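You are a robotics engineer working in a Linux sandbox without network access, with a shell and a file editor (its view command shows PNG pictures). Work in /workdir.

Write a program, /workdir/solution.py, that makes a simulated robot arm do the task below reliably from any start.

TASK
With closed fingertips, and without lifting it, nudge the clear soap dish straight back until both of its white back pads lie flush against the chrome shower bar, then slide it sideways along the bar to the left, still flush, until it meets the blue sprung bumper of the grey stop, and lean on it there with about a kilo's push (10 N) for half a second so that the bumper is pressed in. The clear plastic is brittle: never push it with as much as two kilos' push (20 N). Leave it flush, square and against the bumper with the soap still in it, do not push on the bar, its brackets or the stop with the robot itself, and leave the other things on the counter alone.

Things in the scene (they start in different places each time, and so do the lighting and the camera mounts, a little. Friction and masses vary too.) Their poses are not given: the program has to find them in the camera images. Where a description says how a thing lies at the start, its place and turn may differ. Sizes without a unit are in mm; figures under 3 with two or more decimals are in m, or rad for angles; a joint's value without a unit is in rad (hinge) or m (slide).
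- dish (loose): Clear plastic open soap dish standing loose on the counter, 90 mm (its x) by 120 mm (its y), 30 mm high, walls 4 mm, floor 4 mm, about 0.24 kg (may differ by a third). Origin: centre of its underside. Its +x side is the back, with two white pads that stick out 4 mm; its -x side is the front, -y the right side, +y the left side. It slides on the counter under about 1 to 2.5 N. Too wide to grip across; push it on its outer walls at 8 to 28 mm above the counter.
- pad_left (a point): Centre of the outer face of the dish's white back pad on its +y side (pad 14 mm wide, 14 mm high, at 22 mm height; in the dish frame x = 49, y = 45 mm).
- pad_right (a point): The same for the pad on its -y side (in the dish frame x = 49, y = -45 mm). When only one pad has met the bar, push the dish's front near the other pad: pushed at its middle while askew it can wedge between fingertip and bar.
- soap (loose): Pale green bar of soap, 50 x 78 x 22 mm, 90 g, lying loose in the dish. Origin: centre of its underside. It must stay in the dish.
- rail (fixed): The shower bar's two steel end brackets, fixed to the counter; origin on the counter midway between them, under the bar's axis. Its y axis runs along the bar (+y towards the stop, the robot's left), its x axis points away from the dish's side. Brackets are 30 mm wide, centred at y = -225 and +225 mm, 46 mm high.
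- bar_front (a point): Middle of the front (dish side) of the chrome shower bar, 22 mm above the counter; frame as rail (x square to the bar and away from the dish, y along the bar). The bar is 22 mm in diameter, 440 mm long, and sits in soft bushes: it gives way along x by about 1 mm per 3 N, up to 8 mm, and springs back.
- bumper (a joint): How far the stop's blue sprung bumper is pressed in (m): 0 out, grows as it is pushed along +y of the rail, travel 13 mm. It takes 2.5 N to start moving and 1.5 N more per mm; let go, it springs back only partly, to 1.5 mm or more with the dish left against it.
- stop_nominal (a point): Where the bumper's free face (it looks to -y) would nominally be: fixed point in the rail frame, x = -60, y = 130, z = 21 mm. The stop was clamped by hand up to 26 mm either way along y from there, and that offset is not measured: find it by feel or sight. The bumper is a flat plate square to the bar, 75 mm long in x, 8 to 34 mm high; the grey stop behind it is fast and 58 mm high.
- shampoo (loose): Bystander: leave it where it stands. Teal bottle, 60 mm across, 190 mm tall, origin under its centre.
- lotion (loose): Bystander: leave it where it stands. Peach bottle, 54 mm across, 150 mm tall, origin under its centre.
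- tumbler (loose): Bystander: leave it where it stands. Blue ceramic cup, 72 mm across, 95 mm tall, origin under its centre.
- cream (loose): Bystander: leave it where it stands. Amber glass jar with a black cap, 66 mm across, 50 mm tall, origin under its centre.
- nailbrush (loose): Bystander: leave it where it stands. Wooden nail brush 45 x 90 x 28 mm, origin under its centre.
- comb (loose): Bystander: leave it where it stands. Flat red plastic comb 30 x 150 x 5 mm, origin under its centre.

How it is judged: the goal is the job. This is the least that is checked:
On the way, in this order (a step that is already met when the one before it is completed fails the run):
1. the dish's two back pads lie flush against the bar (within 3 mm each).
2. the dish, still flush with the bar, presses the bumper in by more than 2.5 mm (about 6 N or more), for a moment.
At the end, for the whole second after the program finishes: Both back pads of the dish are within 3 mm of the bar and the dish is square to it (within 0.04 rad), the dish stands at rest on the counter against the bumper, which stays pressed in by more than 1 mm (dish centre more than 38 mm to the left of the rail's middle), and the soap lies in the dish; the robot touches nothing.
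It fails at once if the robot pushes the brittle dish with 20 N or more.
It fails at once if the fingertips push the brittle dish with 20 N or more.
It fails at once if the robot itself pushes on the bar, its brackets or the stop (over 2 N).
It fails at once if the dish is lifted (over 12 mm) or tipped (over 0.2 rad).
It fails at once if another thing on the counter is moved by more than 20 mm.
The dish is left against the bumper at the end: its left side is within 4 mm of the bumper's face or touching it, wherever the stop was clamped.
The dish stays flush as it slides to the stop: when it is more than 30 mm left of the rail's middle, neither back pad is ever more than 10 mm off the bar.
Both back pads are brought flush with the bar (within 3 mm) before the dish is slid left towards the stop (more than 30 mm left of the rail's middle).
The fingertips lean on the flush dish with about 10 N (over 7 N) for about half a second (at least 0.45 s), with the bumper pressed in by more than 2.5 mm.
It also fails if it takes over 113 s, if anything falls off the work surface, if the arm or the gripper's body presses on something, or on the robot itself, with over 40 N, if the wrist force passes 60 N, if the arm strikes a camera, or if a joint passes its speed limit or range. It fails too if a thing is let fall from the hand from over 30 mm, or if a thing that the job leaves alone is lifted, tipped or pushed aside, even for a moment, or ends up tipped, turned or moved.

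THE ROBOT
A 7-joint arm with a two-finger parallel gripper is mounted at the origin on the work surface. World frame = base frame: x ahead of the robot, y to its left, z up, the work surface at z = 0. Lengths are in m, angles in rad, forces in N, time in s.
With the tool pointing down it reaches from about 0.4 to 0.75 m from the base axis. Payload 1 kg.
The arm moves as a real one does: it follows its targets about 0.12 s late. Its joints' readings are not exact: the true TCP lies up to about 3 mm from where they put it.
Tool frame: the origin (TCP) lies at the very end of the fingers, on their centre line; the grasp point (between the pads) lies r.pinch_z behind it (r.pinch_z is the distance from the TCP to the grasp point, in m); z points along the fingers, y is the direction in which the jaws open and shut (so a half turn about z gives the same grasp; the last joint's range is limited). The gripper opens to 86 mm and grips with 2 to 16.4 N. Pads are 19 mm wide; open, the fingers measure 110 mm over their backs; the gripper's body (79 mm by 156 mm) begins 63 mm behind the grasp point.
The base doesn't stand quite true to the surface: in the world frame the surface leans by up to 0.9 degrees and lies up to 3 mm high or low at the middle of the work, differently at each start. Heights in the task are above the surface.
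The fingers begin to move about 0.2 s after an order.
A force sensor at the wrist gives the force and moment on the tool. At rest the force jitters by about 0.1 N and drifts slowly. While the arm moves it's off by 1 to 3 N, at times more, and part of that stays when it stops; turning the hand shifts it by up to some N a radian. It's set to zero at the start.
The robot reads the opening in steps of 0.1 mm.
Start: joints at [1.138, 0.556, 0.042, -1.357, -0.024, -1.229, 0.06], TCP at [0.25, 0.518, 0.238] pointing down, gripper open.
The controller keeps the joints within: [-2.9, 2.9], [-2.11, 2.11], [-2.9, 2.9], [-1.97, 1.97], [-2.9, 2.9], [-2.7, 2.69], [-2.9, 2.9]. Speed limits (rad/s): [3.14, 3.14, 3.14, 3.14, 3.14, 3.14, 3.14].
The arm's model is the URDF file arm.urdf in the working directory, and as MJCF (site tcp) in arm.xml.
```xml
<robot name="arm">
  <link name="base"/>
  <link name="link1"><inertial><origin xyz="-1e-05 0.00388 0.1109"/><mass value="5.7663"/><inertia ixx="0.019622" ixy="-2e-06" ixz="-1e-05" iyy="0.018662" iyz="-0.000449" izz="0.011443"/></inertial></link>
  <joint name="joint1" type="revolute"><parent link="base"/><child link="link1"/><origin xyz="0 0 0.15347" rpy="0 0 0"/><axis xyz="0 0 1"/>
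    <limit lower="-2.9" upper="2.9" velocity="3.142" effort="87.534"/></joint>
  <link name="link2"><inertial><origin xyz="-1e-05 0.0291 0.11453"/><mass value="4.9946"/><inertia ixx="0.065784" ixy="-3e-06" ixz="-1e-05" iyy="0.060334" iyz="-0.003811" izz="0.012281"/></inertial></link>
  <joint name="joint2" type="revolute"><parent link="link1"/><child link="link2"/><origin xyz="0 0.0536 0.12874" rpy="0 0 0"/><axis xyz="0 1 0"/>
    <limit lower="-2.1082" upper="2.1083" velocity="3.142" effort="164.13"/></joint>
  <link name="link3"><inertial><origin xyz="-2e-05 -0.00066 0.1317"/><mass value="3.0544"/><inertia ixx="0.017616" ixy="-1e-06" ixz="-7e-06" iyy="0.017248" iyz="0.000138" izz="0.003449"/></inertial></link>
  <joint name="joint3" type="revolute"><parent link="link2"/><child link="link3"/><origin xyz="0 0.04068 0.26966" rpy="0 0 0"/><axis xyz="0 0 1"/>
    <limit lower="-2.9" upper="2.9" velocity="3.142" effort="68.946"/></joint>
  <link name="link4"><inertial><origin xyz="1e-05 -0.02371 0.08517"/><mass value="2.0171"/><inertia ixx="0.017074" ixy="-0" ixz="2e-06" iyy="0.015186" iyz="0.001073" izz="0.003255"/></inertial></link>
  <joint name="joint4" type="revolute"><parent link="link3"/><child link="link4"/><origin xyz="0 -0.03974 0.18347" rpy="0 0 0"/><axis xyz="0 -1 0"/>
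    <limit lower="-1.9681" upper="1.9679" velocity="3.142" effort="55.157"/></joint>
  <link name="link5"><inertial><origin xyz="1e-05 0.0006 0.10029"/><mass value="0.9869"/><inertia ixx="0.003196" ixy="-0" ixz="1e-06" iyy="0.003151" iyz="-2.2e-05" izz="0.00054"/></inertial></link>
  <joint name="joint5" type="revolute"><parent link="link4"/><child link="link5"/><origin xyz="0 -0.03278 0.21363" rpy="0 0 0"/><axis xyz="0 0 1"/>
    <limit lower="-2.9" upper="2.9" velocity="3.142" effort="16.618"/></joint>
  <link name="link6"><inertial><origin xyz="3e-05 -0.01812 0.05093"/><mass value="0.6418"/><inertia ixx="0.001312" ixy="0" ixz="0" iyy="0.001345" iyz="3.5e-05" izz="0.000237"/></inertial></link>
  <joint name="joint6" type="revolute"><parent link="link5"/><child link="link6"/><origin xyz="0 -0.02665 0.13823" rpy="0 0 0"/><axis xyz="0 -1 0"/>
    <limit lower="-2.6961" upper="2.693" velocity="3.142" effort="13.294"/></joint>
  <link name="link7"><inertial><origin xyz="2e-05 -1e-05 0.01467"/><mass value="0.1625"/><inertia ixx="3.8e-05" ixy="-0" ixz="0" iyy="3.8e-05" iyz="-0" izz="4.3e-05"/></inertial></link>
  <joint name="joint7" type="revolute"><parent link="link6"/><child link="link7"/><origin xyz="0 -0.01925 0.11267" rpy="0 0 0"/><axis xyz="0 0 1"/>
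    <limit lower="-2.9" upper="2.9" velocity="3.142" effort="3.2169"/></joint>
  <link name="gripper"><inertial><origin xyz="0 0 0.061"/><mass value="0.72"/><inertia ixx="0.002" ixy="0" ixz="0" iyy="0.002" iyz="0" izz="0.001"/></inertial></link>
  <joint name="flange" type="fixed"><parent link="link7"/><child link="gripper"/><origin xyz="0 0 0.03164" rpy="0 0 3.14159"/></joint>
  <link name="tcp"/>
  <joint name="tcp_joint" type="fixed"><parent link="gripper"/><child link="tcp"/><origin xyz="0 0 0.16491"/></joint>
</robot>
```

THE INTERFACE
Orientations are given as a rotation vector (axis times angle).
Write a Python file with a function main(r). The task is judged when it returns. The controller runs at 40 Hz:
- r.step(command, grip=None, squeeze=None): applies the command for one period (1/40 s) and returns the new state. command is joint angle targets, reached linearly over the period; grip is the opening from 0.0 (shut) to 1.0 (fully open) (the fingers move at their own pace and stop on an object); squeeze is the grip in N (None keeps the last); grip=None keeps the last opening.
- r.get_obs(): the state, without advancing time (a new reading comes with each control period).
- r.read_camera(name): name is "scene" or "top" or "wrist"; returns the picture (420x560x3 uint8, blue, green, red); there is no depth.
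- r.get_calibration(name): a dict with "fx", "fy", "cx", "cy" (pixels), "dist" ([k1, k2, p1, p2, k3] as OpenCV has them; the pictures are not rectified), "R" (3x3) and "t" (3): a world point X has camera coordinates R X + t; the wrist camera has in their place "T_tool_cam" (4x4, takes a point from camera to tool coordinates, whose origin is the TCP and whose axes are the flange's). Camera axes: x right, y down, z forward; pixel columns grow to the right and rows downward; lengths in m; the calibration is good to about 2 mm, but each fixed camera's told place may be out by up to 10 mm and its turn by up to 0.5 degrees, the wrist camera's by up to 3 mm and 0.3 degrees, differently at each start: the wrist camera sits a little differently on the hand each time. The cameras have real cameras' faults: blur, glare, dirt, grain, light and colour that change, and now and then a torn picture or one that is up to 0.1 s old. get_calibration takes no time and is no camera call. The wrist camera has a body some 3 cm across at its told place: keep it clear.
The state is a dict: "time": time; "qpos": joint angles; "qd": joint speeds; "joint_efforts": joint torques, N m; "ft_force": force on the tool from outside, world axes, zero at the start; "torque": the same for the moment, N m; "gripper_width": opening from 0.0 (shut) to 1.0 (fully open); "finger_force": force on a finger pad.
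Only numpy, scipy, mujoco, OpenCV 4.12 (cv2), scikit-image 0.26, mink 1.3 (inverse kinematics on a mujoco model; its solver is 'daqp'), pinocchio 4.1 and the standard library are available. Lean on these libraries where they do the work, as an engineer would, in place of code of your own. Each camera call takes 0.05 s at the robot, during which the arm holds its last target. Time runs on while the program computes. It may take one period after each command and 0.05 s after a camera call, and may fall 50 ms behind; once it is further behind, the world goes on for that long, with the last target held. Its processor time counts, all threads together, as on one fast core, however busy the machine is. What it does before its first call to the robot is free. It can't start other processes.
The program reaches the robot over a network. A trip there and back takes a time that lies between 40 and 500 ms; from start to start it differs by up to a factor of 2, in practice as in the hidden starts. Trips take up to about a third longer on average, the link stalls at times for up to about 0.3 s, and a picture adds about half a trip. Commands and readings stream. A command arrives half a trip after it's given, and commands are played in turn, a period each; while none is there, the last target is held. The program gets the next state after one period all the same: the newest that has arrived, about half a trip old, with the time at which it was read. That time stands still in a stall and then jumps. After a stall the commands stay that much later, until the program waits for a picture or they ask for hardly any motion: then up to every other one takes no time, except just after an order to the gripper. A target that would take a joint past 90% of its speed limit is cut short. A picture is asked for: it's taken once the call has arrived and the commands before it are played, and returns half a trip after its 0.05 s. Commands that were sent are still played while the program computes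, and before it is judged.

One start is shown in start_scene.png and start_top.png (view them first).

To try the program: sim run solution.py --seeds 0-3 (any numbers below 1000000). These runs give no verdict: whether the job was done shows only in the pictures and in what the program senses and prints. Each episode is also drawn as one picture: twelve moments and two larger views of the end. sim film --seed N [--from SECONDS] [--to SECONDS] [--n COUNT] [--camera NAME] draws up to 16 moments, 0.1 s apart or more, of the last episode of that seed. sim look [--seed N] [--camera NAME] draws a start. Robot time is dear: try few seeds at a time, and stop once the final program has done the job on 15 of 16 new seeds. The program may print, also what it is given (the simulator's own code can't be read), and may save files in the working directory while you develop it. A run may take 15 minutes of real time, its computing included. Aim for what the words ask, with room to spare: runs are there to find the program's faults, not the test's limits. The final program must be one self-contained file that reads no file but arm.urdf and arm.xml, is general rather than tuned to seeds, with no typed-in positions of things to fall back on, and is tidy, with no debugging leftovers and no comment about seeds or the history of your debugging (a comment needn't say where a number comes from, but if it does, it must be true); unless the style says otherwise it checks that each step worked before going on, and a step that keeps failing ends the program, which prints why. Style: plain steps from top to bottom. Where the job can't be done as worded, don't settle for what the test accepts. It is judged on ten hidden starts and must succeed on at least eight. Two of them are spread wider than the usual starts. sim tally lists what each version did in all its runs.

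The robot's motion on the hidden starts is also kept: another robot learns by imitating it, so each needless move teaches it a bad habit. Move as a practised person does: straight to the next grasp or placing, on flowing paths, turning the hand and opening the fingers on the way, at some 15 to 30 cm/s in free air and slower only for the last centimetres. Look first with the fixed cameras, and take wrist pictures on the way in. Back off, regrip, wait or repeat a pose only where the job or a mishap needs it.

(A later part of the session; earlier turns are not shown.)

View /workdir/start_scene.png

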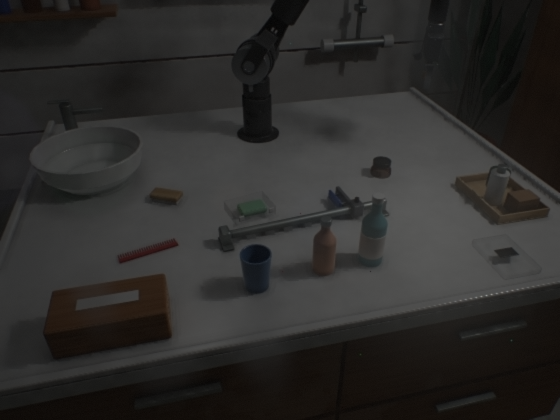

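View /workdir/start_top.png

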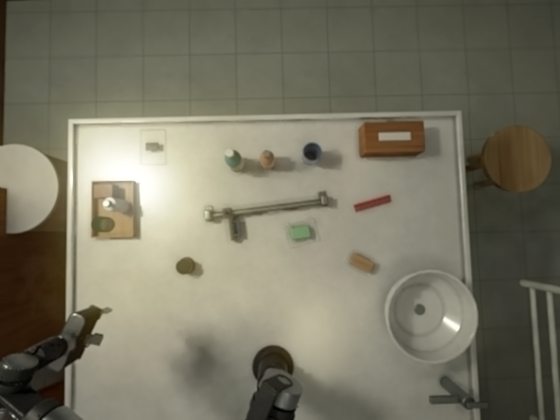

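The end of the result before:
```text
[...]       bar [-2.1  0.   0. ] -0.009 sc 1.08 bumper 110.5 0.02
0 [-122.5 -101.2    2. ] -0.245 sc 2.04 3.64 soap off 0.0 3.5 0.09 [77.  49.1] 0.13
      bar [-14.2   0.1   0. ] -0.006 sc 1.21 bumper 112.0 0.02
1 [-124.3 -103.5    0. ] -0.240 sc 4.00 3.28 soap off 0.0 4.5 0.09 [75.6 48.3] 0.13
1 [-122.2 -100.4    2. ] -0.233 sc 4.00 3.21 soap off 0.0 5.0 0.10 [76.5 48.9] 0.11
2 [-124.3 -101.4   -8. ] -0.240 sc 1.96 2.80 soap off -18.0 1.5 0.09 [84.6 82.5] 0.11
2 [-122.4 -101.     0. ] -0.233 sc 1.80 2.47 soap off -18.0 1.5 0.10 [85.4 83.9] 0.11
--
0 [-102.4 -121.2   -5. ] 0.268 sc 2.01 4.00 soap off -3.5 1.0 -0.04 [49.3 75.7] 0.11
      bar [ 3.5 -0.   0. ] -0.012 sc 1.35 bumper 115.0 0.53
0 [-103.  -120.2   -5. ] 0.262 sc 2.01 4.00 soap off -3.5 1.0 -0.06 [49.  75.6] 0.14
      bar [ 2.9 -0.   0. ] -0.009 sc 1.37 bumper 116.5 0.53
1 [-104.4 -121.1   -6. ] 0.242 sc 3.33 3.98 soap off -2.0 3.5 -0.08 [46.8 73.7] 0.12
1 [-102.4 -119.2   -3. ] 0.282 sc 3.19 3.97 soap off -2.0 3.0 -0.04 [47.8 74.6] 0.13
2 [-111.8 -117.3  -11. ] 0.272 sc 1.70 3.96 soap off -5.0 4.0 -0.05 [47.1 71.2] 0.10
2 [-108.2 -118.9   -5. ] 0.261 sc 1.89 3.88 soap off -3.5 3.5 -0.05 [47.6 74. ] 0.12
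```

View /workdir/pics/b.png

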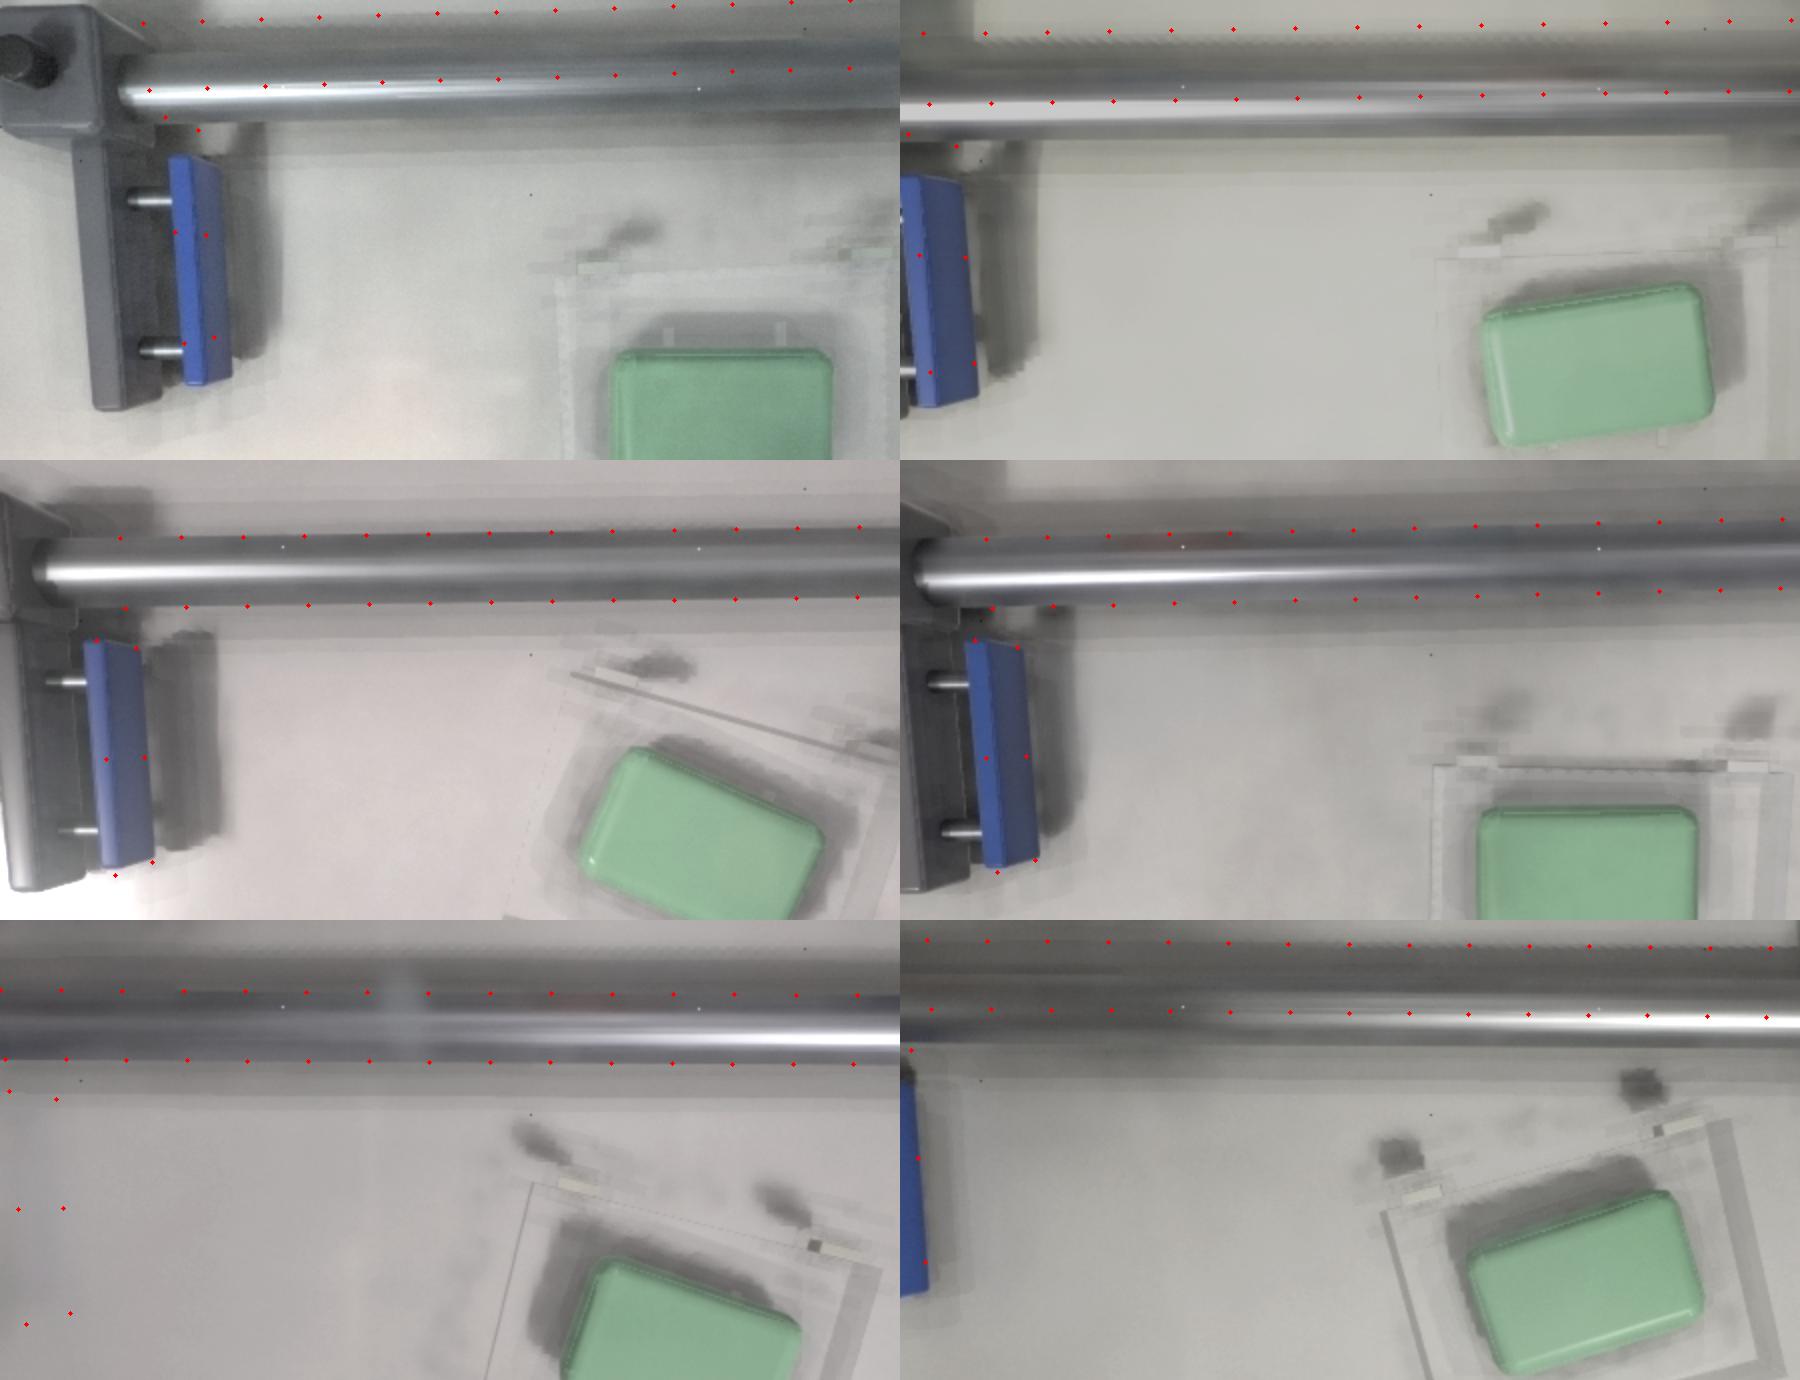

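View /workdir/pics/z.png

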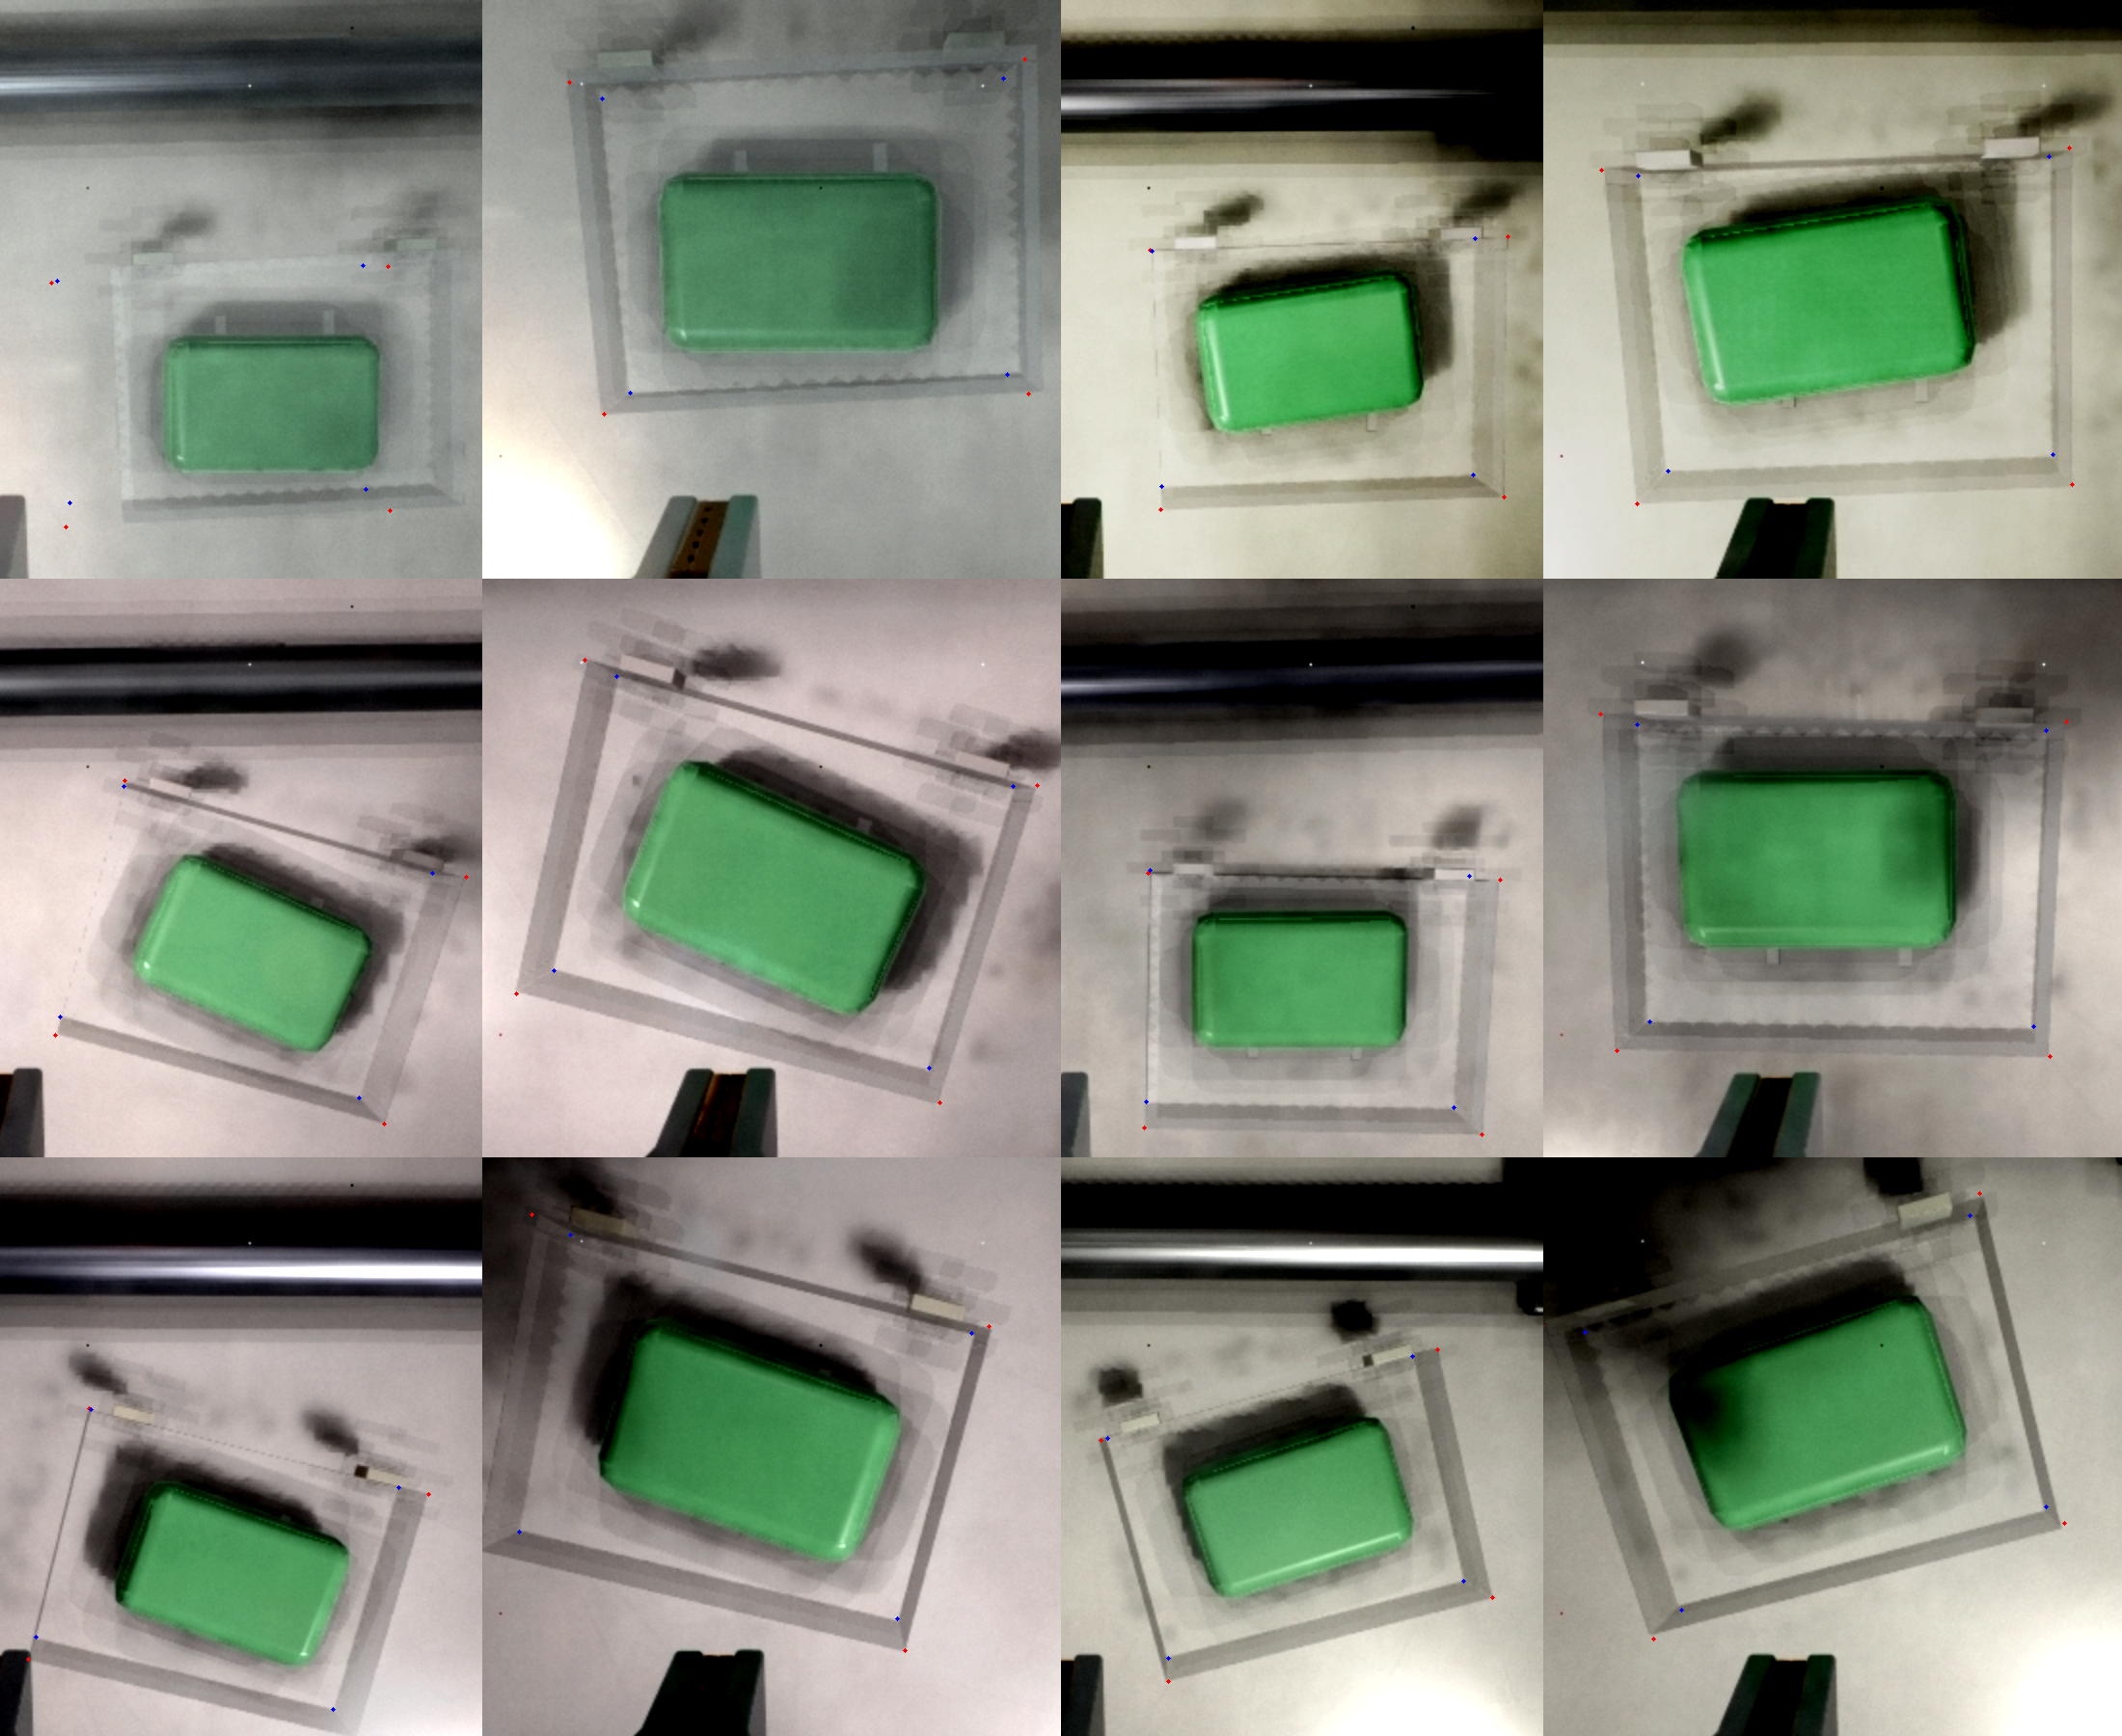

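```bash
cd /workdir; cat > solution.py <<'E'
"""Nudge the soap dish flush against the shower bar, slide it to the stop and lean on it.

The top camera finds the rail and the soap roughly.  A wrist picture on the way in gives the dish,
the bar's direction and the bumper.  The last millimetres of each push are made by feel.
Units: m, rad, N, s.  Unless marked as world points, places are in the rail's frame.
"""
from collections import deque

import cv2
import mink
import mujoco
import numpy as np
from scipy.ndimage import convolve1d
from scipy.spatial.transform import Rotation

cv2.setNumThreads(1)
DT = 1 / 40
TRIES = 3

# The things
DISH_HALF_X, DISH_HALF_Y, DISH_HEIGHT = 0.045, 0.060, 0.030
PAD_X, PAD_Y = 0.049, 0.045
BAR_RADIUS, BAR_Z = 0.011, 0.022
FLUSH_X = -BAR_RADIUS - PAD_X               # the dish's centre when it is flush
BUMPER_X, BUMPER_LENGTH, BUMPER_BOTTOM, BUMPER_TOP = -0.060, 0.075, 0.008, 0.034
BAR_STIFFNESS, BUMPER_STIFFNESS = 3000.0, 1500.0

# The hand
TIP_HALF_X, TIP_HALF_Y = 0.0095, 0.0075     # the closed fingertips
PUSH_Z = 0.018
ROLL, PITCH = 0.20, 0.07                    # lean of the hand, so that the very tip touches first
SWIVEL = -0.9                               # joint 3: with the elbow swung out the arm reaches further in
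CLEARANCE = 0.014                           # between fingertips and dish when passing it

# Speeds and forces
AIR_SPEED, NEAR_SPEED, SLIDE_SPEED, NUDGE_SPEED, FEEL_SPEED = 0.28, 0.12, 0.09, 0.05, 0.02
SEAT_FORCE, LEAN_FORCE, GUARD_FORCE = 5.5, 10.0, 14.0
LEAN_TIME = 0.5


class Failure(Exception):
    """A step that cannot be completed."""


class Frame:
    """A frame that stands on the counter."""

    def __init__(self, origin, yaw):
        self.origin, self.yaw = np.asarray(origin, float), yaw
        c, s = np.cos(yaw), np.sin(yaw)
        self.R = np.array([[c, -s, 0], [s, c, 0], [0, 0, 1]])

    def world(self, points):
        return np.asarray(points) @ self.R.T + self.origin

    def local(self, points):
        return (np.asarray(points) - self.origin) @ self.R


# ---------------------------------------------------------------- seeing

class View:
    """A picture and where it was taken from; `tool` is the tool's pose for the wrist camera."""

    def __init__(self, image, cal, tool=None):
        self.image, self.dist = image, np.asarray(cal["dist"], float)
        self.K = np.array([[cal["fx"], 0, cal["cx"]], [0, cal["fy"], cal["cy"]], [0, 0, 1]])
        if self.dist.any():
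            self.image = cv2.undistort(image, self.K, self.dist)
        if tool is None:
            self.R, self.t = cal["R"], cal["t"]
        else:
            T = np.linalg.inv(tool @ cal["T_tool_cam"])
            self.R, self.t = T[:3, :3], T[:3, 3]
        self.eye = -self.R.T @ self.t

    def plan(self, layer, frame, xs, ys, z, outside=0.0):
        """Resample a layer of the picture on the level grid xs (rows) by ys (columns) of a frame."""
        axes = self.R @ frame.R
        corner = self.R @ frame.world([xs[0], ys[0], z]) + self.t
        H = self.K @ np.column_stack([axes[:, 1] * (ys[1] - ys[0]), axes[:, 0] * (xs[1] - xs[0]), corner])
        return cv2.warpPerspective(layer, H, (len(ys), len(xs)), borderValue=outside,
                                   flags=cv2.INTER_LINEAR | cv2.WARP_INVERSE_MAP)

    def brightness(self):
        """Log brightness, so that edges count alike in light and in shade."""
        grey = cv2.cvtColor(self.image.astype(np.float32), cv2.COLOR_BGR2GRAY)
        return np.log(cv2.GaussianBlur(grey, (0, 0), 0.9) + 4)

    def colour(self, channel):
        """How far one channel (0 blue, 1 green) stands above the others, taking the counter as grey."""
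        image = cv2.GaussianBlur(self.image, (0, 0), 0.8).astype(np.float32)
        planes = list(cv2.split(image / np.median(image[::6, ::6], axis=(0, 1))))
        own = planes.pop(channel)
        return own - np.maximum(*planes)


def find_rail_and_soap(view):
    """Rough rail frame and soap place (world) from the top camera; None if they are not made out."""
    counter = cv2.medianBlur(view.image, 51)
    blue, green, red = cv2.split(np.log((view.image + np.float32(4)) / (counter + np.float32(4))))
    dark = np.clip(-(blue + green + red) / 3, 0, 0.5)

    cell, before, half = 0.004, 30, 68
    X, Y = np.meshgrid(np.arange(-before, 13) * cell, np.arange(-half, half + 1) * cell, indexing="ij")
    bar = (abs(X) < 0.013) & (abs(Y) < 0.22)
    brackets = (abs(X) < 0.025) & (abs(abs(Y) - 0.225) < 0.016)
    stop = (X > -0.1) & (X < -0.013) & (abs(Y - 0.15) < 0.025)
    template = cv2.GaussianBlur(((bar | brackets) + 0.6 * stop).astype(np.float32), (0, 0), 1)
    xs, ys = np.arange(0.24, 0.88, cell), np.arange(-0.64, 0.64, cell)
    match, rail = -1, None
    for yaw in np.arange(-0.51, 0.52, 0.03):
        turned = Frame([0, 0, 0], yaw)
        scores = cv2.matchTemplate(view.plan(dark, turned, xs, ys, BAR_Z), template, cv2.TM_CCOEFF_NORMED)
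        _, score, _, (j, i) = cv2.minMaxLoc(scores)
        if score > match:
            match, rail = score, Frame(turned.world([xs[i + before], ys[j + half], 0]), yaw)

    xs, ys = np.arange(-0.26, -0.02, 0.002), np.arange(-0.28, 0.12, 0.002)
    soap = cv2.blur(view.plan(green - np.maximum(blue, red), rail, xs, ys, 0.026), (39, 25))
    _, greenness, _, (j, i) = cv2.minMaxLoc(soap)
    if match < 0.4 or greenness < 0.02:
        return None
    return rail, rail.world([xs[i], ys[j], 0])


def find_dish(view, near):
    """The dish's frame, from a wrist picture and a rough frame; None if it is not made out.

    The soap shows where to search.  Each clear wall shows as a faint band from its rim to its foot,
    mostly darker than the counter.  The size of the outline gives the counter's height.
    """
    green = view.colour(1)
    xs, ys = np.arange(-0.07, 0.07, 0.001), np.arange(-0.085, 0.085, 0.001)
    plan = view.plan(green, near, xs, ys, 0.020)
    level = 0.4 * np.percentile(plan, 92)
    count, labels, stats, _ = cv2.connectedComponentsWithStats((plan > level).astype(np.uint8))
    if count < 2 or not 2000 < stats[1:, cv2.CC_STAT_AREA].max() < 5500:
        return None
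    blob = np.argwhere(labels == 1 + stats[1:, cv2.CC_STAT_AREA].argmax())
    (i, j), _, degrees = cv2.minAreaRect(blob.astype(np.float32))
    centre = near.world([xs[0] + i * 0.001, ys[0] + j * 0.001, 0]) * [1, 1, 0]
    soap_yaw = near.yaw + (np.radians(degrees) + np.pi / 4) % (np.pi / 2) - np.pi / 4

    light = view.brightness()
    light[cv2.dilate((green > level).astype(np.uint8), np.ones((7, 7))) > 0] = np.nan
    heights = np.arange(-0.012, 0.0121, 0.001)[:, None]
    shifts = np.arange(-0.018, 0.0181, 0.0005)[None, :]

    def fit_walls(frame, axis, half, run):
        """Score of the two walls across one axis, for each counter height and shift."""
        across, along = np.arange(-half - 0.04, half + 0.04, 0.0005), np.arange(-run, run + 1e-6, 0.001)
        grid = (across, along) if axis == 0 else (along, across)
        slope = np.gradient(view.plan(light, frame, *grid, DISH_HEIGHT, np.nan), axis=axis)
        edges = np.nan_to_num(np.tanh(slope / 0.008)).mean(axis=1 - axis)
        eye = frame.local(view.eye)
        score = -0.15 * (shifts / 0.012) ** 2
        for wall in (shifts - half, shifts + half):
            rim, foot = (eye[axis] + (wall - eye[axis]) * (eye[2] - DISH_HEIGHT) / (eye[2] - z - heights)
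                         for z in (DISH_HEIGHT, 0))
            side = np.clip((rim - foot) / 0.001, -1, 1)
            for edge in (side * np.interp(rim, across, edges), -side * np.interp(foot, across, edges)):
                score = score + np.maximum(edge, -0.5 * edge)
        return score

    def fit(yaw):
        frame = Frame(centre, yaw)
        in_x, in_y = fit_walls(frame, 0, DISH_HALF_X, 0.044), fit_walls(frame, 1, DISH_HALF_Y, 0.030)
        total = in_x.max(axis=1) + in_y.max(axis=1) - 0.15 * (heights[:, 0] / 0.006) ** 2
        k = total.argmax()
        origin = frame.world([shifts[0, in_x[k].argmax()], shifts[0, in_y[k].argmax()], heights[k, 0]])
        return total[k], min(in_x[k].max(), in_y[k].max()), Frame(origin, yaw)

    best = max(map(fit, soap_yaw + np.arange(-0.30, 0.31, 0.02)), key=lambda f: f[0])
    _, weakest, dish = max(map(fit, best[2].yaw + np.arange(-0.016, 0.017, 0.004)), key=lambda f: f[0])
    return dish if weakest > 0.7 else None


def find_bar_and_bumper(view, rough):
    """The refined rail frame and the y of the bumper's face; None if they are not made out.

    All edges, glints and shadows of the bar run along it and give its direction.  Its own outline is
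    lost among them, so the bumper, which is set at a known distance from it, gives its place.
    """
    light = view.brightness()
    xs, ys = np.arange(-0.035, 0.035, 0.0005), np.arange(-0.15, 0.09, 0.002)

    def sharpness(yaw):
        slope = np.gradient(view.plan(light, Frame(rough.origin, yaw), xs, ys, BAR_Z, np.nan), axis=0)
        return np.sum(np.nan_to_num(np.tanh(slope / 0.04)).mean(axis=1) ** 2)

    rail = Frame(rough.origin, max(rough.yaw + np.arange(-0.07, 0.07, 0.0025), key=sharpness))

    blue = view.colour(0)
    xs, ys = np.arange(-0.14, 0.02, 0.0005), np.arange(0.06, 0.22, 0.0005)
    top = view.plan(blue, rail, xs, ys, BUMPER_TOP)
    level = 0.4 * np.percentile(top, 97.5)
    count, _, stats, _ = cv2.connectedComponentsWithStats((top > level).astype(np.uint8))
    if count < 2 or level < 0.02:
        return None
    _, row, _, rows, _ = stats[1 + stats[1:, cv2.CC_STAT_AREA].argmax()]
    front, back = xs[row], xs[row + rows - 1]
    if abs(back - front - BUMPER_LENGTH) > 0.007:
        return None
    rail = Frame(rail.world([(front + back) / 2 - BUMPER_X, 0, 0]), rail.yaw)

    # Seen from the right, the blue begins at the lower edge of the free face.
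    xs = BUMPER_X + np.arange(-0.025, 0.025, 0.002)
    profile = np.median(view.plan(blue, rail, xs, ys, BUMPER_BOTTOM), axis=0)
    return rail, ys[np.argmax(profile > level)]


# ---------------------------------------------------------------- moving

def hand_rotation(yaw, pitch):
    """Fingers down and a little to the left and ahead, the camera towards the bar."""
    return Rotation.from_euler("xyz", [np.pi + ROLL, -pitch, yaw]).as_matrix()


def flowing(waypoints, durations, blend):
    """One sample a period along straight legs, with start, corners and end blended over `blend` s."""
    knots = np.concatenate([[0], np.cumsum(durations)])
    times = np.arange(-blend / 2 + DT, knots[-1] + blend / 2, DT)
    samples = np.column_stack([np.interp(times, knots, column) for column in np.transpose(waypoints)])
    window = np.hanning(2 * round(blend / DT / 2) + 1)
    return convolve1d(samples, window / window.sum(), axis=0, mode="nearest")


class Arm:
    """The arm with its fingers closed.  A pose is the TCP's world x, y, z and the hand's yaw and pitch."""

    def __init__(self, r):
        self.r = r
        model = mujoco.MjModel.from_xml_path("arm.xml")
        self.model = mink.Configuration(model)
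        self.tcp_task = mink.FrameTask("tcp", "site", position_cost=1.0, orientation_cost=0.3)
        self.elbow_task = mink.PostureTask(model, cost=[0, 0, 0.05, 0, 0, 0, 0])
        self.elbow_task.set_target(np.array([0, 0, SWIVEL, 0, 0, 0, 0]))
        self.limits = [mink.ConfigurationLimit(model, min_distance_from_limits=0.04)]
        self.camera = r.get_calibration("wrist")
        self.state = r.get_obs()
        self.joints, self.pose = self.state["qpos"], None
        self.forces, self.tare = deque([self.state["ft_force"]], maxlen=3), np.zeros(3)

    def tool(self, joints):
        self.model.update(joints)
        return self.model.get_transform_frame_to_world("tcp", "site").as_matrix()

    def solve(self, pose, rounds):
        """Joint angles for a pose, starting from the present target."""
        rotation = mink.SO3.from_matrix(hand_rotation(*pose[3:]))
        self.tcp_task.set_target(mink.SE3.from_rotation_and_translation(rotation, np.array(pose[:3])))
        self.model.update(self.joints)
        for _ in range(rounds):
            turn = mink.solve_ik(self.model, [self.tcp_task, self.elbow_task], 1.0, "daqp", 1e-6, limits=self.limits)
            self.model.integrate_inplace(turn / max(1, abs(turn).max() / 0.4), 1.0)
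        return self.model.q

    def pitch_for(self, points, yaw):
        """PITCH, or as much less as the arm needs to reach world points that lie close to its base."""
        for pitch in np.arange(PITCH, -0.4, -0.05):
            if all(abs(self.solve([*point, yaw, pitch], 10)[3]) < 1.91 for point in points):
                return pitch
        raise Failure("the dish is too close to the base to be reached")

    def send(self, joints):
        self.joints = joints
        self.state = self.r.step(joints, grip=0.0)
        self.forces.append(self.state["ft_force"])

    def go(self, pose):
        self.pose = np.array(pose)
        self.send(self.solve(pose, 2))

    def hold(self, seconds):
        for _ in range(round(seconds / DT)):
            self.send(self.joints)

    def position(self):
        return self.tool(self.state["qpos"])[:3, 3]

    def push(self):
        """The force with which the fingers push, in world axes."""
        return self.tare - np.median(self.forces, axis=0)

    def swing(self, pose):
        """A long move through free air, straight in joint space."""
        goal = self.solve(pose, 20)
        path = [self.tool(joints)[:3, 3] for joints in np.linspace(self.joints, goal, 8)]
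        length = np.linalg.norm(np.diff(path, axis=0), axis=1).sum()
        for joints in flowing([self.joints, goal], [length / AIR_SPEED], 0.7):
            self.send(joints)
        self.pose = np.array(pose)

    def glide(self, rail, legs, pitch=None, blend=0.35):
        """Flow along (point, speed) legs, turning the hand on the first; False if something resists."""
        turn = [rail.yaw, self.pose[4] if pitch is None else pitch]
        poses = np.array([self.pose] + [[*rail.world(point), *turn] for point, _ in legs])
        steps = np.diff(poses, axis=0)
        durations = np.linalg.norm(steps[:, :3], axis=1) / [speed for _, speed in legs]
        durations = np.maximum(durations, abs(steps[:, 3:]).max(axis=1) / 0.5 + 1e-3)
        limit = max(GUARD_FORCE, np.linalg.norm(self.push()) + 3)
        for pose in flowing(poses, durations, blend):
            self.go(pose)
            if np.linalg.norm(self.push()) > limit:
                for back in flowing([pose, [*self.position(), *pose[3:]]], [0.1], 0.1):
                    self.go(back)
                return False
        return True

    def feel(self, direction, stiffness, most, enough, reach):
        """Creep along a world direction until the push is `enough`; False if it is not within `reach`.

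        Readings come late, so the target never runs further ahead of the place where the last force
        was read than the spring needs to bring that force up to `most`.
        """
        start, travel = self.pose.copy(), 0.0
        for _ in range(round(8 / DT)):
            force = self.push() @ direction
            if force >= enough:
                return True
            if travel > reach:
                break
            allowed = (self.position() - start[:3]) @ direction + (most - force) / stiffness
            travel += np.clip(0.5 * (allowed - travel), 0, FEEL_SPEED * DT)
            self.go(start + [*(travel * direction), 0, 0])
        return False

    def look(self, find, what):
        """Let the arm come to rest and take wrist pictures until `find` makes something out."""
        self.hold(0.15)
        for _ in range(TRIES):
            image = self.r.read_camera("wrist")
            self.state = self.r.get_obs()
            found = find(View(image, self.camera, self.tool(self.state["qpos"])))
            if found is not None:
                return found
        raise Failure(f"cannot make out {what} in the wrist pictures")


# ---------------------------------------------------------------- the steps

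def look_from_above(r):
    for _ in range(TRIES):
        found = find_rail_and_soap(View(r.read_camera("top"), r.get_calibration("top")))
        if found is not None:
            return found
    raise Failure("cannot make out the shower bar and the soap in the top pictures")


def come_in_and_look(arm, rough, soap):
    """Bring the camera over the dish with the bar and the bumper in view, and measure all three."""
    x, y, _ = rough.local(soap)
    pitch = arm.pitch_for([rough.world([x - 0.09, y, PUSH_Z])], rough.yaw)
    eye_y = y + 0.02
    eye_z = max(0.28, 0.22 - eye_y)
    eye = rough.world([0.03 - (eye_z - BAR_Z) * np.tan(0.12 + pitch), eye_y, eye_z])
    arm.swing([*(eye - hand_rotation(rough.yaw, pitch) @ arm.camera["T_tool_cam"][:3, 3]), rough.yaw, pitch])

    def find(view):
        dish = find_dish(view, Frame(soap, rough.yaw))
        found = dish and find_bar_and_bumper(view, Frame([*rough.origin[:2], dish.origin[2]], rough.yaw))
        return found and (dish, *found)

    seen = arm.look(find, "the dish, the bar and the bumper")
    arm.tare = arm.state["ft_force"]
    return seen


def pad_gaps(rail, dish):
    """How far the left and the right pad are from the bar."""
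    return -BAR_RADIUS - rail.local(dish.world([[PAD_X, PAD_Y, 0], [PAD_X, -PAD_Y, 0]]))[:, 0]


def plan_nudge(rail, dish):
    """The fingertips' y, and their x at the dish's front and where the bar may first resist.

    The push goes off centre towards the pad that trails, which turns the dish most of the way square
    as it travels and keeps it from wedging when the leading pad lands.
    """
    skew, gap = dish.yaw - rail.yaw, max(pad_gaps(rail, dish).min(), 0)
    lever = 0.7 * 0.008 * skew / max(gap, 0.01)     # the dish turns by about lever * travel / 0.008 m^2
    offset = np.clip(lever + DISH_HALF_X * skew, -0.042, 0.042)
    x, y, _ = rail.local(dish.world([-DISH_HALF_X, offset, 0]))
    y -= np.clip(skew / 0.05, -1, 1) * TIP_HALF_Y / 2
    touch = x - TIP_HALF_X
    seated = FLUSH_X - DISH_HALF_X - TIP_HALF_X
    return y, touch, min((touch + gap + seated) / 2, seated)


def nudge_flush(arm, rail, dish):
    """Push the dish's front until both pads rest on the bar; returns the dish's new frame."""
    for _ in range(TRIES):
        y, touch, resist = plan_nudge(rail, dish)
        front = touch - CLEARANCE
        here = rail.local(arm.pose[:3])
        if here[2] > DISH_HEIGHT:
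            legs = [([front - 0.004, y, DISH_HEIGHT + 0.02], AIR_SPEED * 0.7), ([front, y, PUSH_Z], NEAR_SPEED)]
        else:
            front = min(front, rail.local(dish.world([[-DISH_HALF_X, s * DISH_HALF_Y, 0] for s in (-1, 1)]))[:, 0].min()
                        - TIP_HALF_X - CLEARANCE / 2)
            legs = [([front, here[1], PUSH_Z], NUDGE_SPEED), ([front, y, PUSH_Z], NEAR_SPEED)]
        legs.append(([resist - 0.002, y, PUSH_Z], NUDGE_SPEED))
        arm.glide(rail, legs, arm.pitch_for([rail.world([front - 0.004, y, PUSH_Z])], rail.yaw))
        seated = arm.feel(rail.R[:, 0], BAR_STIFFNESS, 12.0, SEAT_FORCE, 0.03)

        expected = Frame(rail.world([FLUSH_X, rail.local(dish.origin)[1], 0]), rail.yaw)
        dish = arm.look(lambda view: find_dish(view, expected), "the dish at the bar")
        gaps = pad_gaps(rail, dish)
        if seated and np.ptp(gaps) < 0.0022 and gaps.max() < 0.005:
            return dish
        print(f"not flush yet: the pads are {1000 * gaps[0]:.1f} and {1000 * gaps[1]:.1f} mm off the bar")
    raise Failure("the dish does not come flush against the bar")


def slide_to_bumper(arm, rail, dish, bumper_y):
    """Go round to the dish's right side and slide it along the bar to just short of the bumper.

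    Pushed ahead of its middle and on a line that closes slightly on the bar, the dish hugs the bar.
    """
    here = rail.local(arm.pose[:3])
    x, y, _ = rail.local(dish.origin)
    front, side = x - DISH_HALF_X - TIP_HALF_X, y - DISH_HALF_Y - TIP_HALF_Y
    start = [x - 0.020, side - CLEARANCE, PUSH_Z]
    end = [x - 0.017, bumper_y - 2 * DISH_HALF_Y - TIP_HALF_Y - 0.001, PUSH_Z]
    legs = [([front - CLEARANCE, here[1] - 0.005, PUSH_Z], NEAR_SPEED * 0.6),
            ([front - CLEARANCE, start[1], PUSH_Z], NEAR_SPEED * 1.25),
            (start, NEAR_SPEED),
            ([start[0], side + 0.005, PUSH_Z], NUDGE_SPEED),
            ([end[0], end[1] - 0.012, PUSH_Z], SLIDE_SPEED),
            (end, NUDGE_SPEED * 0.8)]
    if not arm.glide(rail, legs) and rail.local(arm.position())[1] < end[1] - 0.015:
        raise Failure("the dish is stuck on its way along the bar")


def lean(arm, rail):
    """Press the bumper in with LEAN_FORCE for LEAN_TIME."""
    left = rail.R[:, 1]
    for _ in range(TRIES):
        if not arm.feel(left, BUMPER_STIFFNESS, LEAN_FORCE + 0.5, LEAN_FORCE - 1, 0.03):
            raise Failure("the dish does not meet the bumper")
        forces = []
        for _ in range(round(LEAN_TIME / DT)):
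            arm.hold(DT)
            forces.append(arm.push() @ left)
        if min(forces) > LEAN_FORCE - 2:
            return np.mean(forces)
    raise Failure("the push on the bumper does not hold")


def let_go_and_check(arm, rail):
    """Ease off, so that the bumper does not throw the dish back, lift away and look at the result."""
    x, y, _ = rail.local(arm.pose[:3])
    arm.glide(rail, [([x, y - 0.005, PUSH_Z], FEEL_SPEED), ([x, y - 0.016, PUSH_Z + 0.004], NUDGE_SPEED),
                     ([x - 0.015, y - 0.02, 0.13], AIR_SPEED * 0.6)])
    expected = Frame(rail.world([FLUSH_X, y + DISH_HALF_Y + TIP_HALF_Y, 0]), rail.yaw)

    def find(view):
        dish = find_dish(view, expected)
        found = dish and find_bar_and_bumper(view, Frame([*rail.origin[:2], dish.origin[2]], rail.yaw))
        return found and (dish, *found)

    dish, rail, bumper_y = arm.look(find, "the dish at the stop")
    gaps = 1000 * pad_gaps(rail, dish)
    to_bumper = 1000 * (bumper_y - rail.local(dish.origin)[1] - DISH_HALF_Y)
    result = f"pads {gaps[0]:.1f} and {gaps[1]:.1f} mm off the bar, left side {to_bumper:.1f} mm off the bumper"
    if gaps.max() > 3 or to_bumper > 4:
        raise Failure(f"the dish did not stay in place: {result}")
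    return result


def main(r):
    arm = Arm(r)
    try:
        rough_rail, soap = look_from_above(r)
        dish, rail, bumper_y = come_in_and_look(arm, rough_rail, soap)
        dish = nudge_flush(arm, rail, dish)
        slide_to_bumper(arm, rail, dish, bumper_y)
        force = lean(arm, rail)
        result = let_go_and_check(arm, rail)
        print(f"done: leaned with {force:.1f} N; {result}")
    except Failure as failure:
        print(f"stopped: {failure}")
E
cat > dev/t4.py <<'E'
import sys;sys.path.insert(0,'.')
from solution import *
import pickle,glob,time
np.set_printoptions(precision=1,suppress=True,linewidth=170)
m=mujoco.MjModel.from_xml_path('arm.xml');dd=mujoco.MjData(m)
def fk(q):
    dd.qpos[:]=q;mujoco.mj_kinematics(m,dd);T=np.eye(4);T[:3,:3]=dd.site_xmat[0].reshape(3,3);T[:3,3]=dd.site_xpos[0];return T
for f in sorted(glob.glob('data/w_*.pkl')):
    d=pickle.load(open(f,'rb'));t=time.time()
    rail,soap=find_rail_and_soap(View(d['top'],d['cal']));print('--',rail.origin*1e3,rail.yaw,d['rail'],time.time()-t)
    for k,p in enumerate(d['pics']):
      for im,o in (('im','o1'),('im2','o3')):
        v=View(p[im],d['wc'],fk(p[o]['qpos']));t=time.time()
        D=find_dish(v,Frame(soap,rail.yaw));t1=time.time()
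        if D is None: print(k,None);continue
        s=''
        if k==0:
            b=find_bar_and_bumper(v,Frame([*rail.origin[:2],D.origin[2]],rail.yaw))
            if b: s=(rail.local(b[0].origin)*1e3,round(b[0].yaw-rail.yaw,3),round(b[1]*1e3,1),round(time.time()-t1,3))
        print(k,rail.local(D.origin)*1e3,'%.3f'%(D.yaw-rail.yaw),'%.2f'%(t1-t),s)
E
python3 dev/t4.py
```

```text
-- [582.7 132.6   0. ] 0.15000000000000058 (np.float64(0.5829189058604222), np.float64(0.13095127423204034), np.float64(0.1600000000000006)) 0.09946060180664062
0 [-111.2  -66.1   -1. ] 0.064 0.07 (array([-3.7, -0.1, -1. ]), np.float64(0.04), np.float64(116.5), 0.033)
0 [-113.  -54.   -2.] 0.080 0.07 (array([-4.7, -0.2, -2. ]), np.float64(0.04), np.float64(119.0), 0.033)
1 [-113.8  -65.6   -3. ] 0.064 0.07 
1 [-111.3  -63.     1. ] 0.060 0.07 
2 [-112.2  -62.8   -1. ] 0.052 0.07 
2 [-110.8  -62.9    2. ] 0.060 0.07 
-- [614.6 -63.1   0. ] -0.17999999999999972 (np.float64(0.6155217043318515), np.float64(-0.06436673593273588), np.float64(-0.19999999999999973)) 0.09273481369018555
0 [-106.2  -83.8    5. ] 0.012 0.07 (array([-10.7,   0.1,   5. ]), np.float64(-0.005), np.float64(138.0), 0.032)
0 [-106.8  -84.2    5. ] 0.012 0.07 (array([-11.7,   0.1,   5. ]), np.float64(-0.005), np.float64(138.0), 0.035)
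1 [-109.   -87.7    0. ] 0.020 0.08 
1 [-107.5  -84.6    4. ] 0.020 0.08 
2 [-108.8  -84.     0. ] 0.013 0.06 
2 [-108.1  -81.8    0. ] 0.016 0.07 
-- [588.5 -23.2   0. ] 0.09000000000000052 (np.float64(0.5900566183496004), np.float64(-0.02109808430532201), np.float64(0.10000000000000053)) 0.09247565269470215
0 [-105.2  -53.     1. ] -0.261 0.08 (array([-11.5,  -0.3,   1. ]), np.float64(0.023), np.float64(144.5), 0.028)
0 [-105.4  -52.2    1. ] -0.260 0.08 (array([-11.7,  -0.3,   1. ]), np.float64(0.025), np.float64(146.0), 0.033)
1 [-106.9  -53.5   -1. ] -0.261 0.08 
1 [-105.7  -50.6    2. ] -0.266 0.08 
2 [-106.8  -51.3    0. ] -0.261 0.08 
2 [-105.5  -51.     3. ] -0.255 0.08 
-- [652.8 -70.3   0. ] -0.1499999999999997 (np.float64(0.6529861809127288), np.float64(-0.07337891135935153), np.float64(-0.1599999999999997)) 0.09265756607055664
0 [-124.6  -66.8    1. ] -0.024 0.08 (array([-11. ,  -0.2,   1. ]), np.float64(0.015), np.float64(135.5), 0.033)
0 [-125.7  -66.8    0. ] -0.028 0.08 (array([-11.7,  -0.2,   0. ]), np.float64(0.015), np.float64(136.5), 0.034)
1 [-127.1  -68.3   -1. ] -0.024 0.08 
1 [-125.6  -65.8    2. ] -0.024 0.08 
2 [-126.6  -64.8   -1. ] -0.032 0.08 
2 [-125.8  -65.4    1. ] -0.033 0.08 
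-- [613.   61.8   0. ] 0.12000000000000055 (np.float64(0.6126734402797424), np.float64(0.06196276229701091), np.float64(0.12000000000000055)) 0.08841300010681152
0 [-121.1 -102.     3. ] -0.244 0.07 
0 [-122.4 -100.9    2. ] -0.238 0.08 
1 [-124.6 -103.4    0. ] -0.241 0.08 
1 [-122.5 -100.2    2. ] -0.233 0.08 
2 [-125.7 -101.6   -7. ] -0.243 0.08 
2 [-124.2 -101.    -4. ] -0.242 0.07 
-- [ 509.5 -104.9    0. ] -0.17999999999999972 (np.float64(0.5123311983730124), np.float64(-0.10195185737046579), np.float64(-0.17999999999999972)) 0.06558060646057129
0 [ -99.1 -116.8   -2. ] 0.252 0.07 (array([-6.2,  0.1, -2. ]), np.float64(-0.012), np.float64(115.0), 0.028)
0 [ -99.6 -115.8   -2. ] 0.246 0.07 (array([-6.7,  0.1, -2. ]), np.float64(-0.01), np.float64(95.5), 0.028)
1 [-102.2 -117.6   -6. ] 0.242 0.07 
1 [-100.1 -115.6   -3. ] 0.282 0.07 
2 [-109.6 -113.9  -11. ] 0.274 0.07 
2 [-104.2 -115.6   -3. ] 0.266 0.07
```

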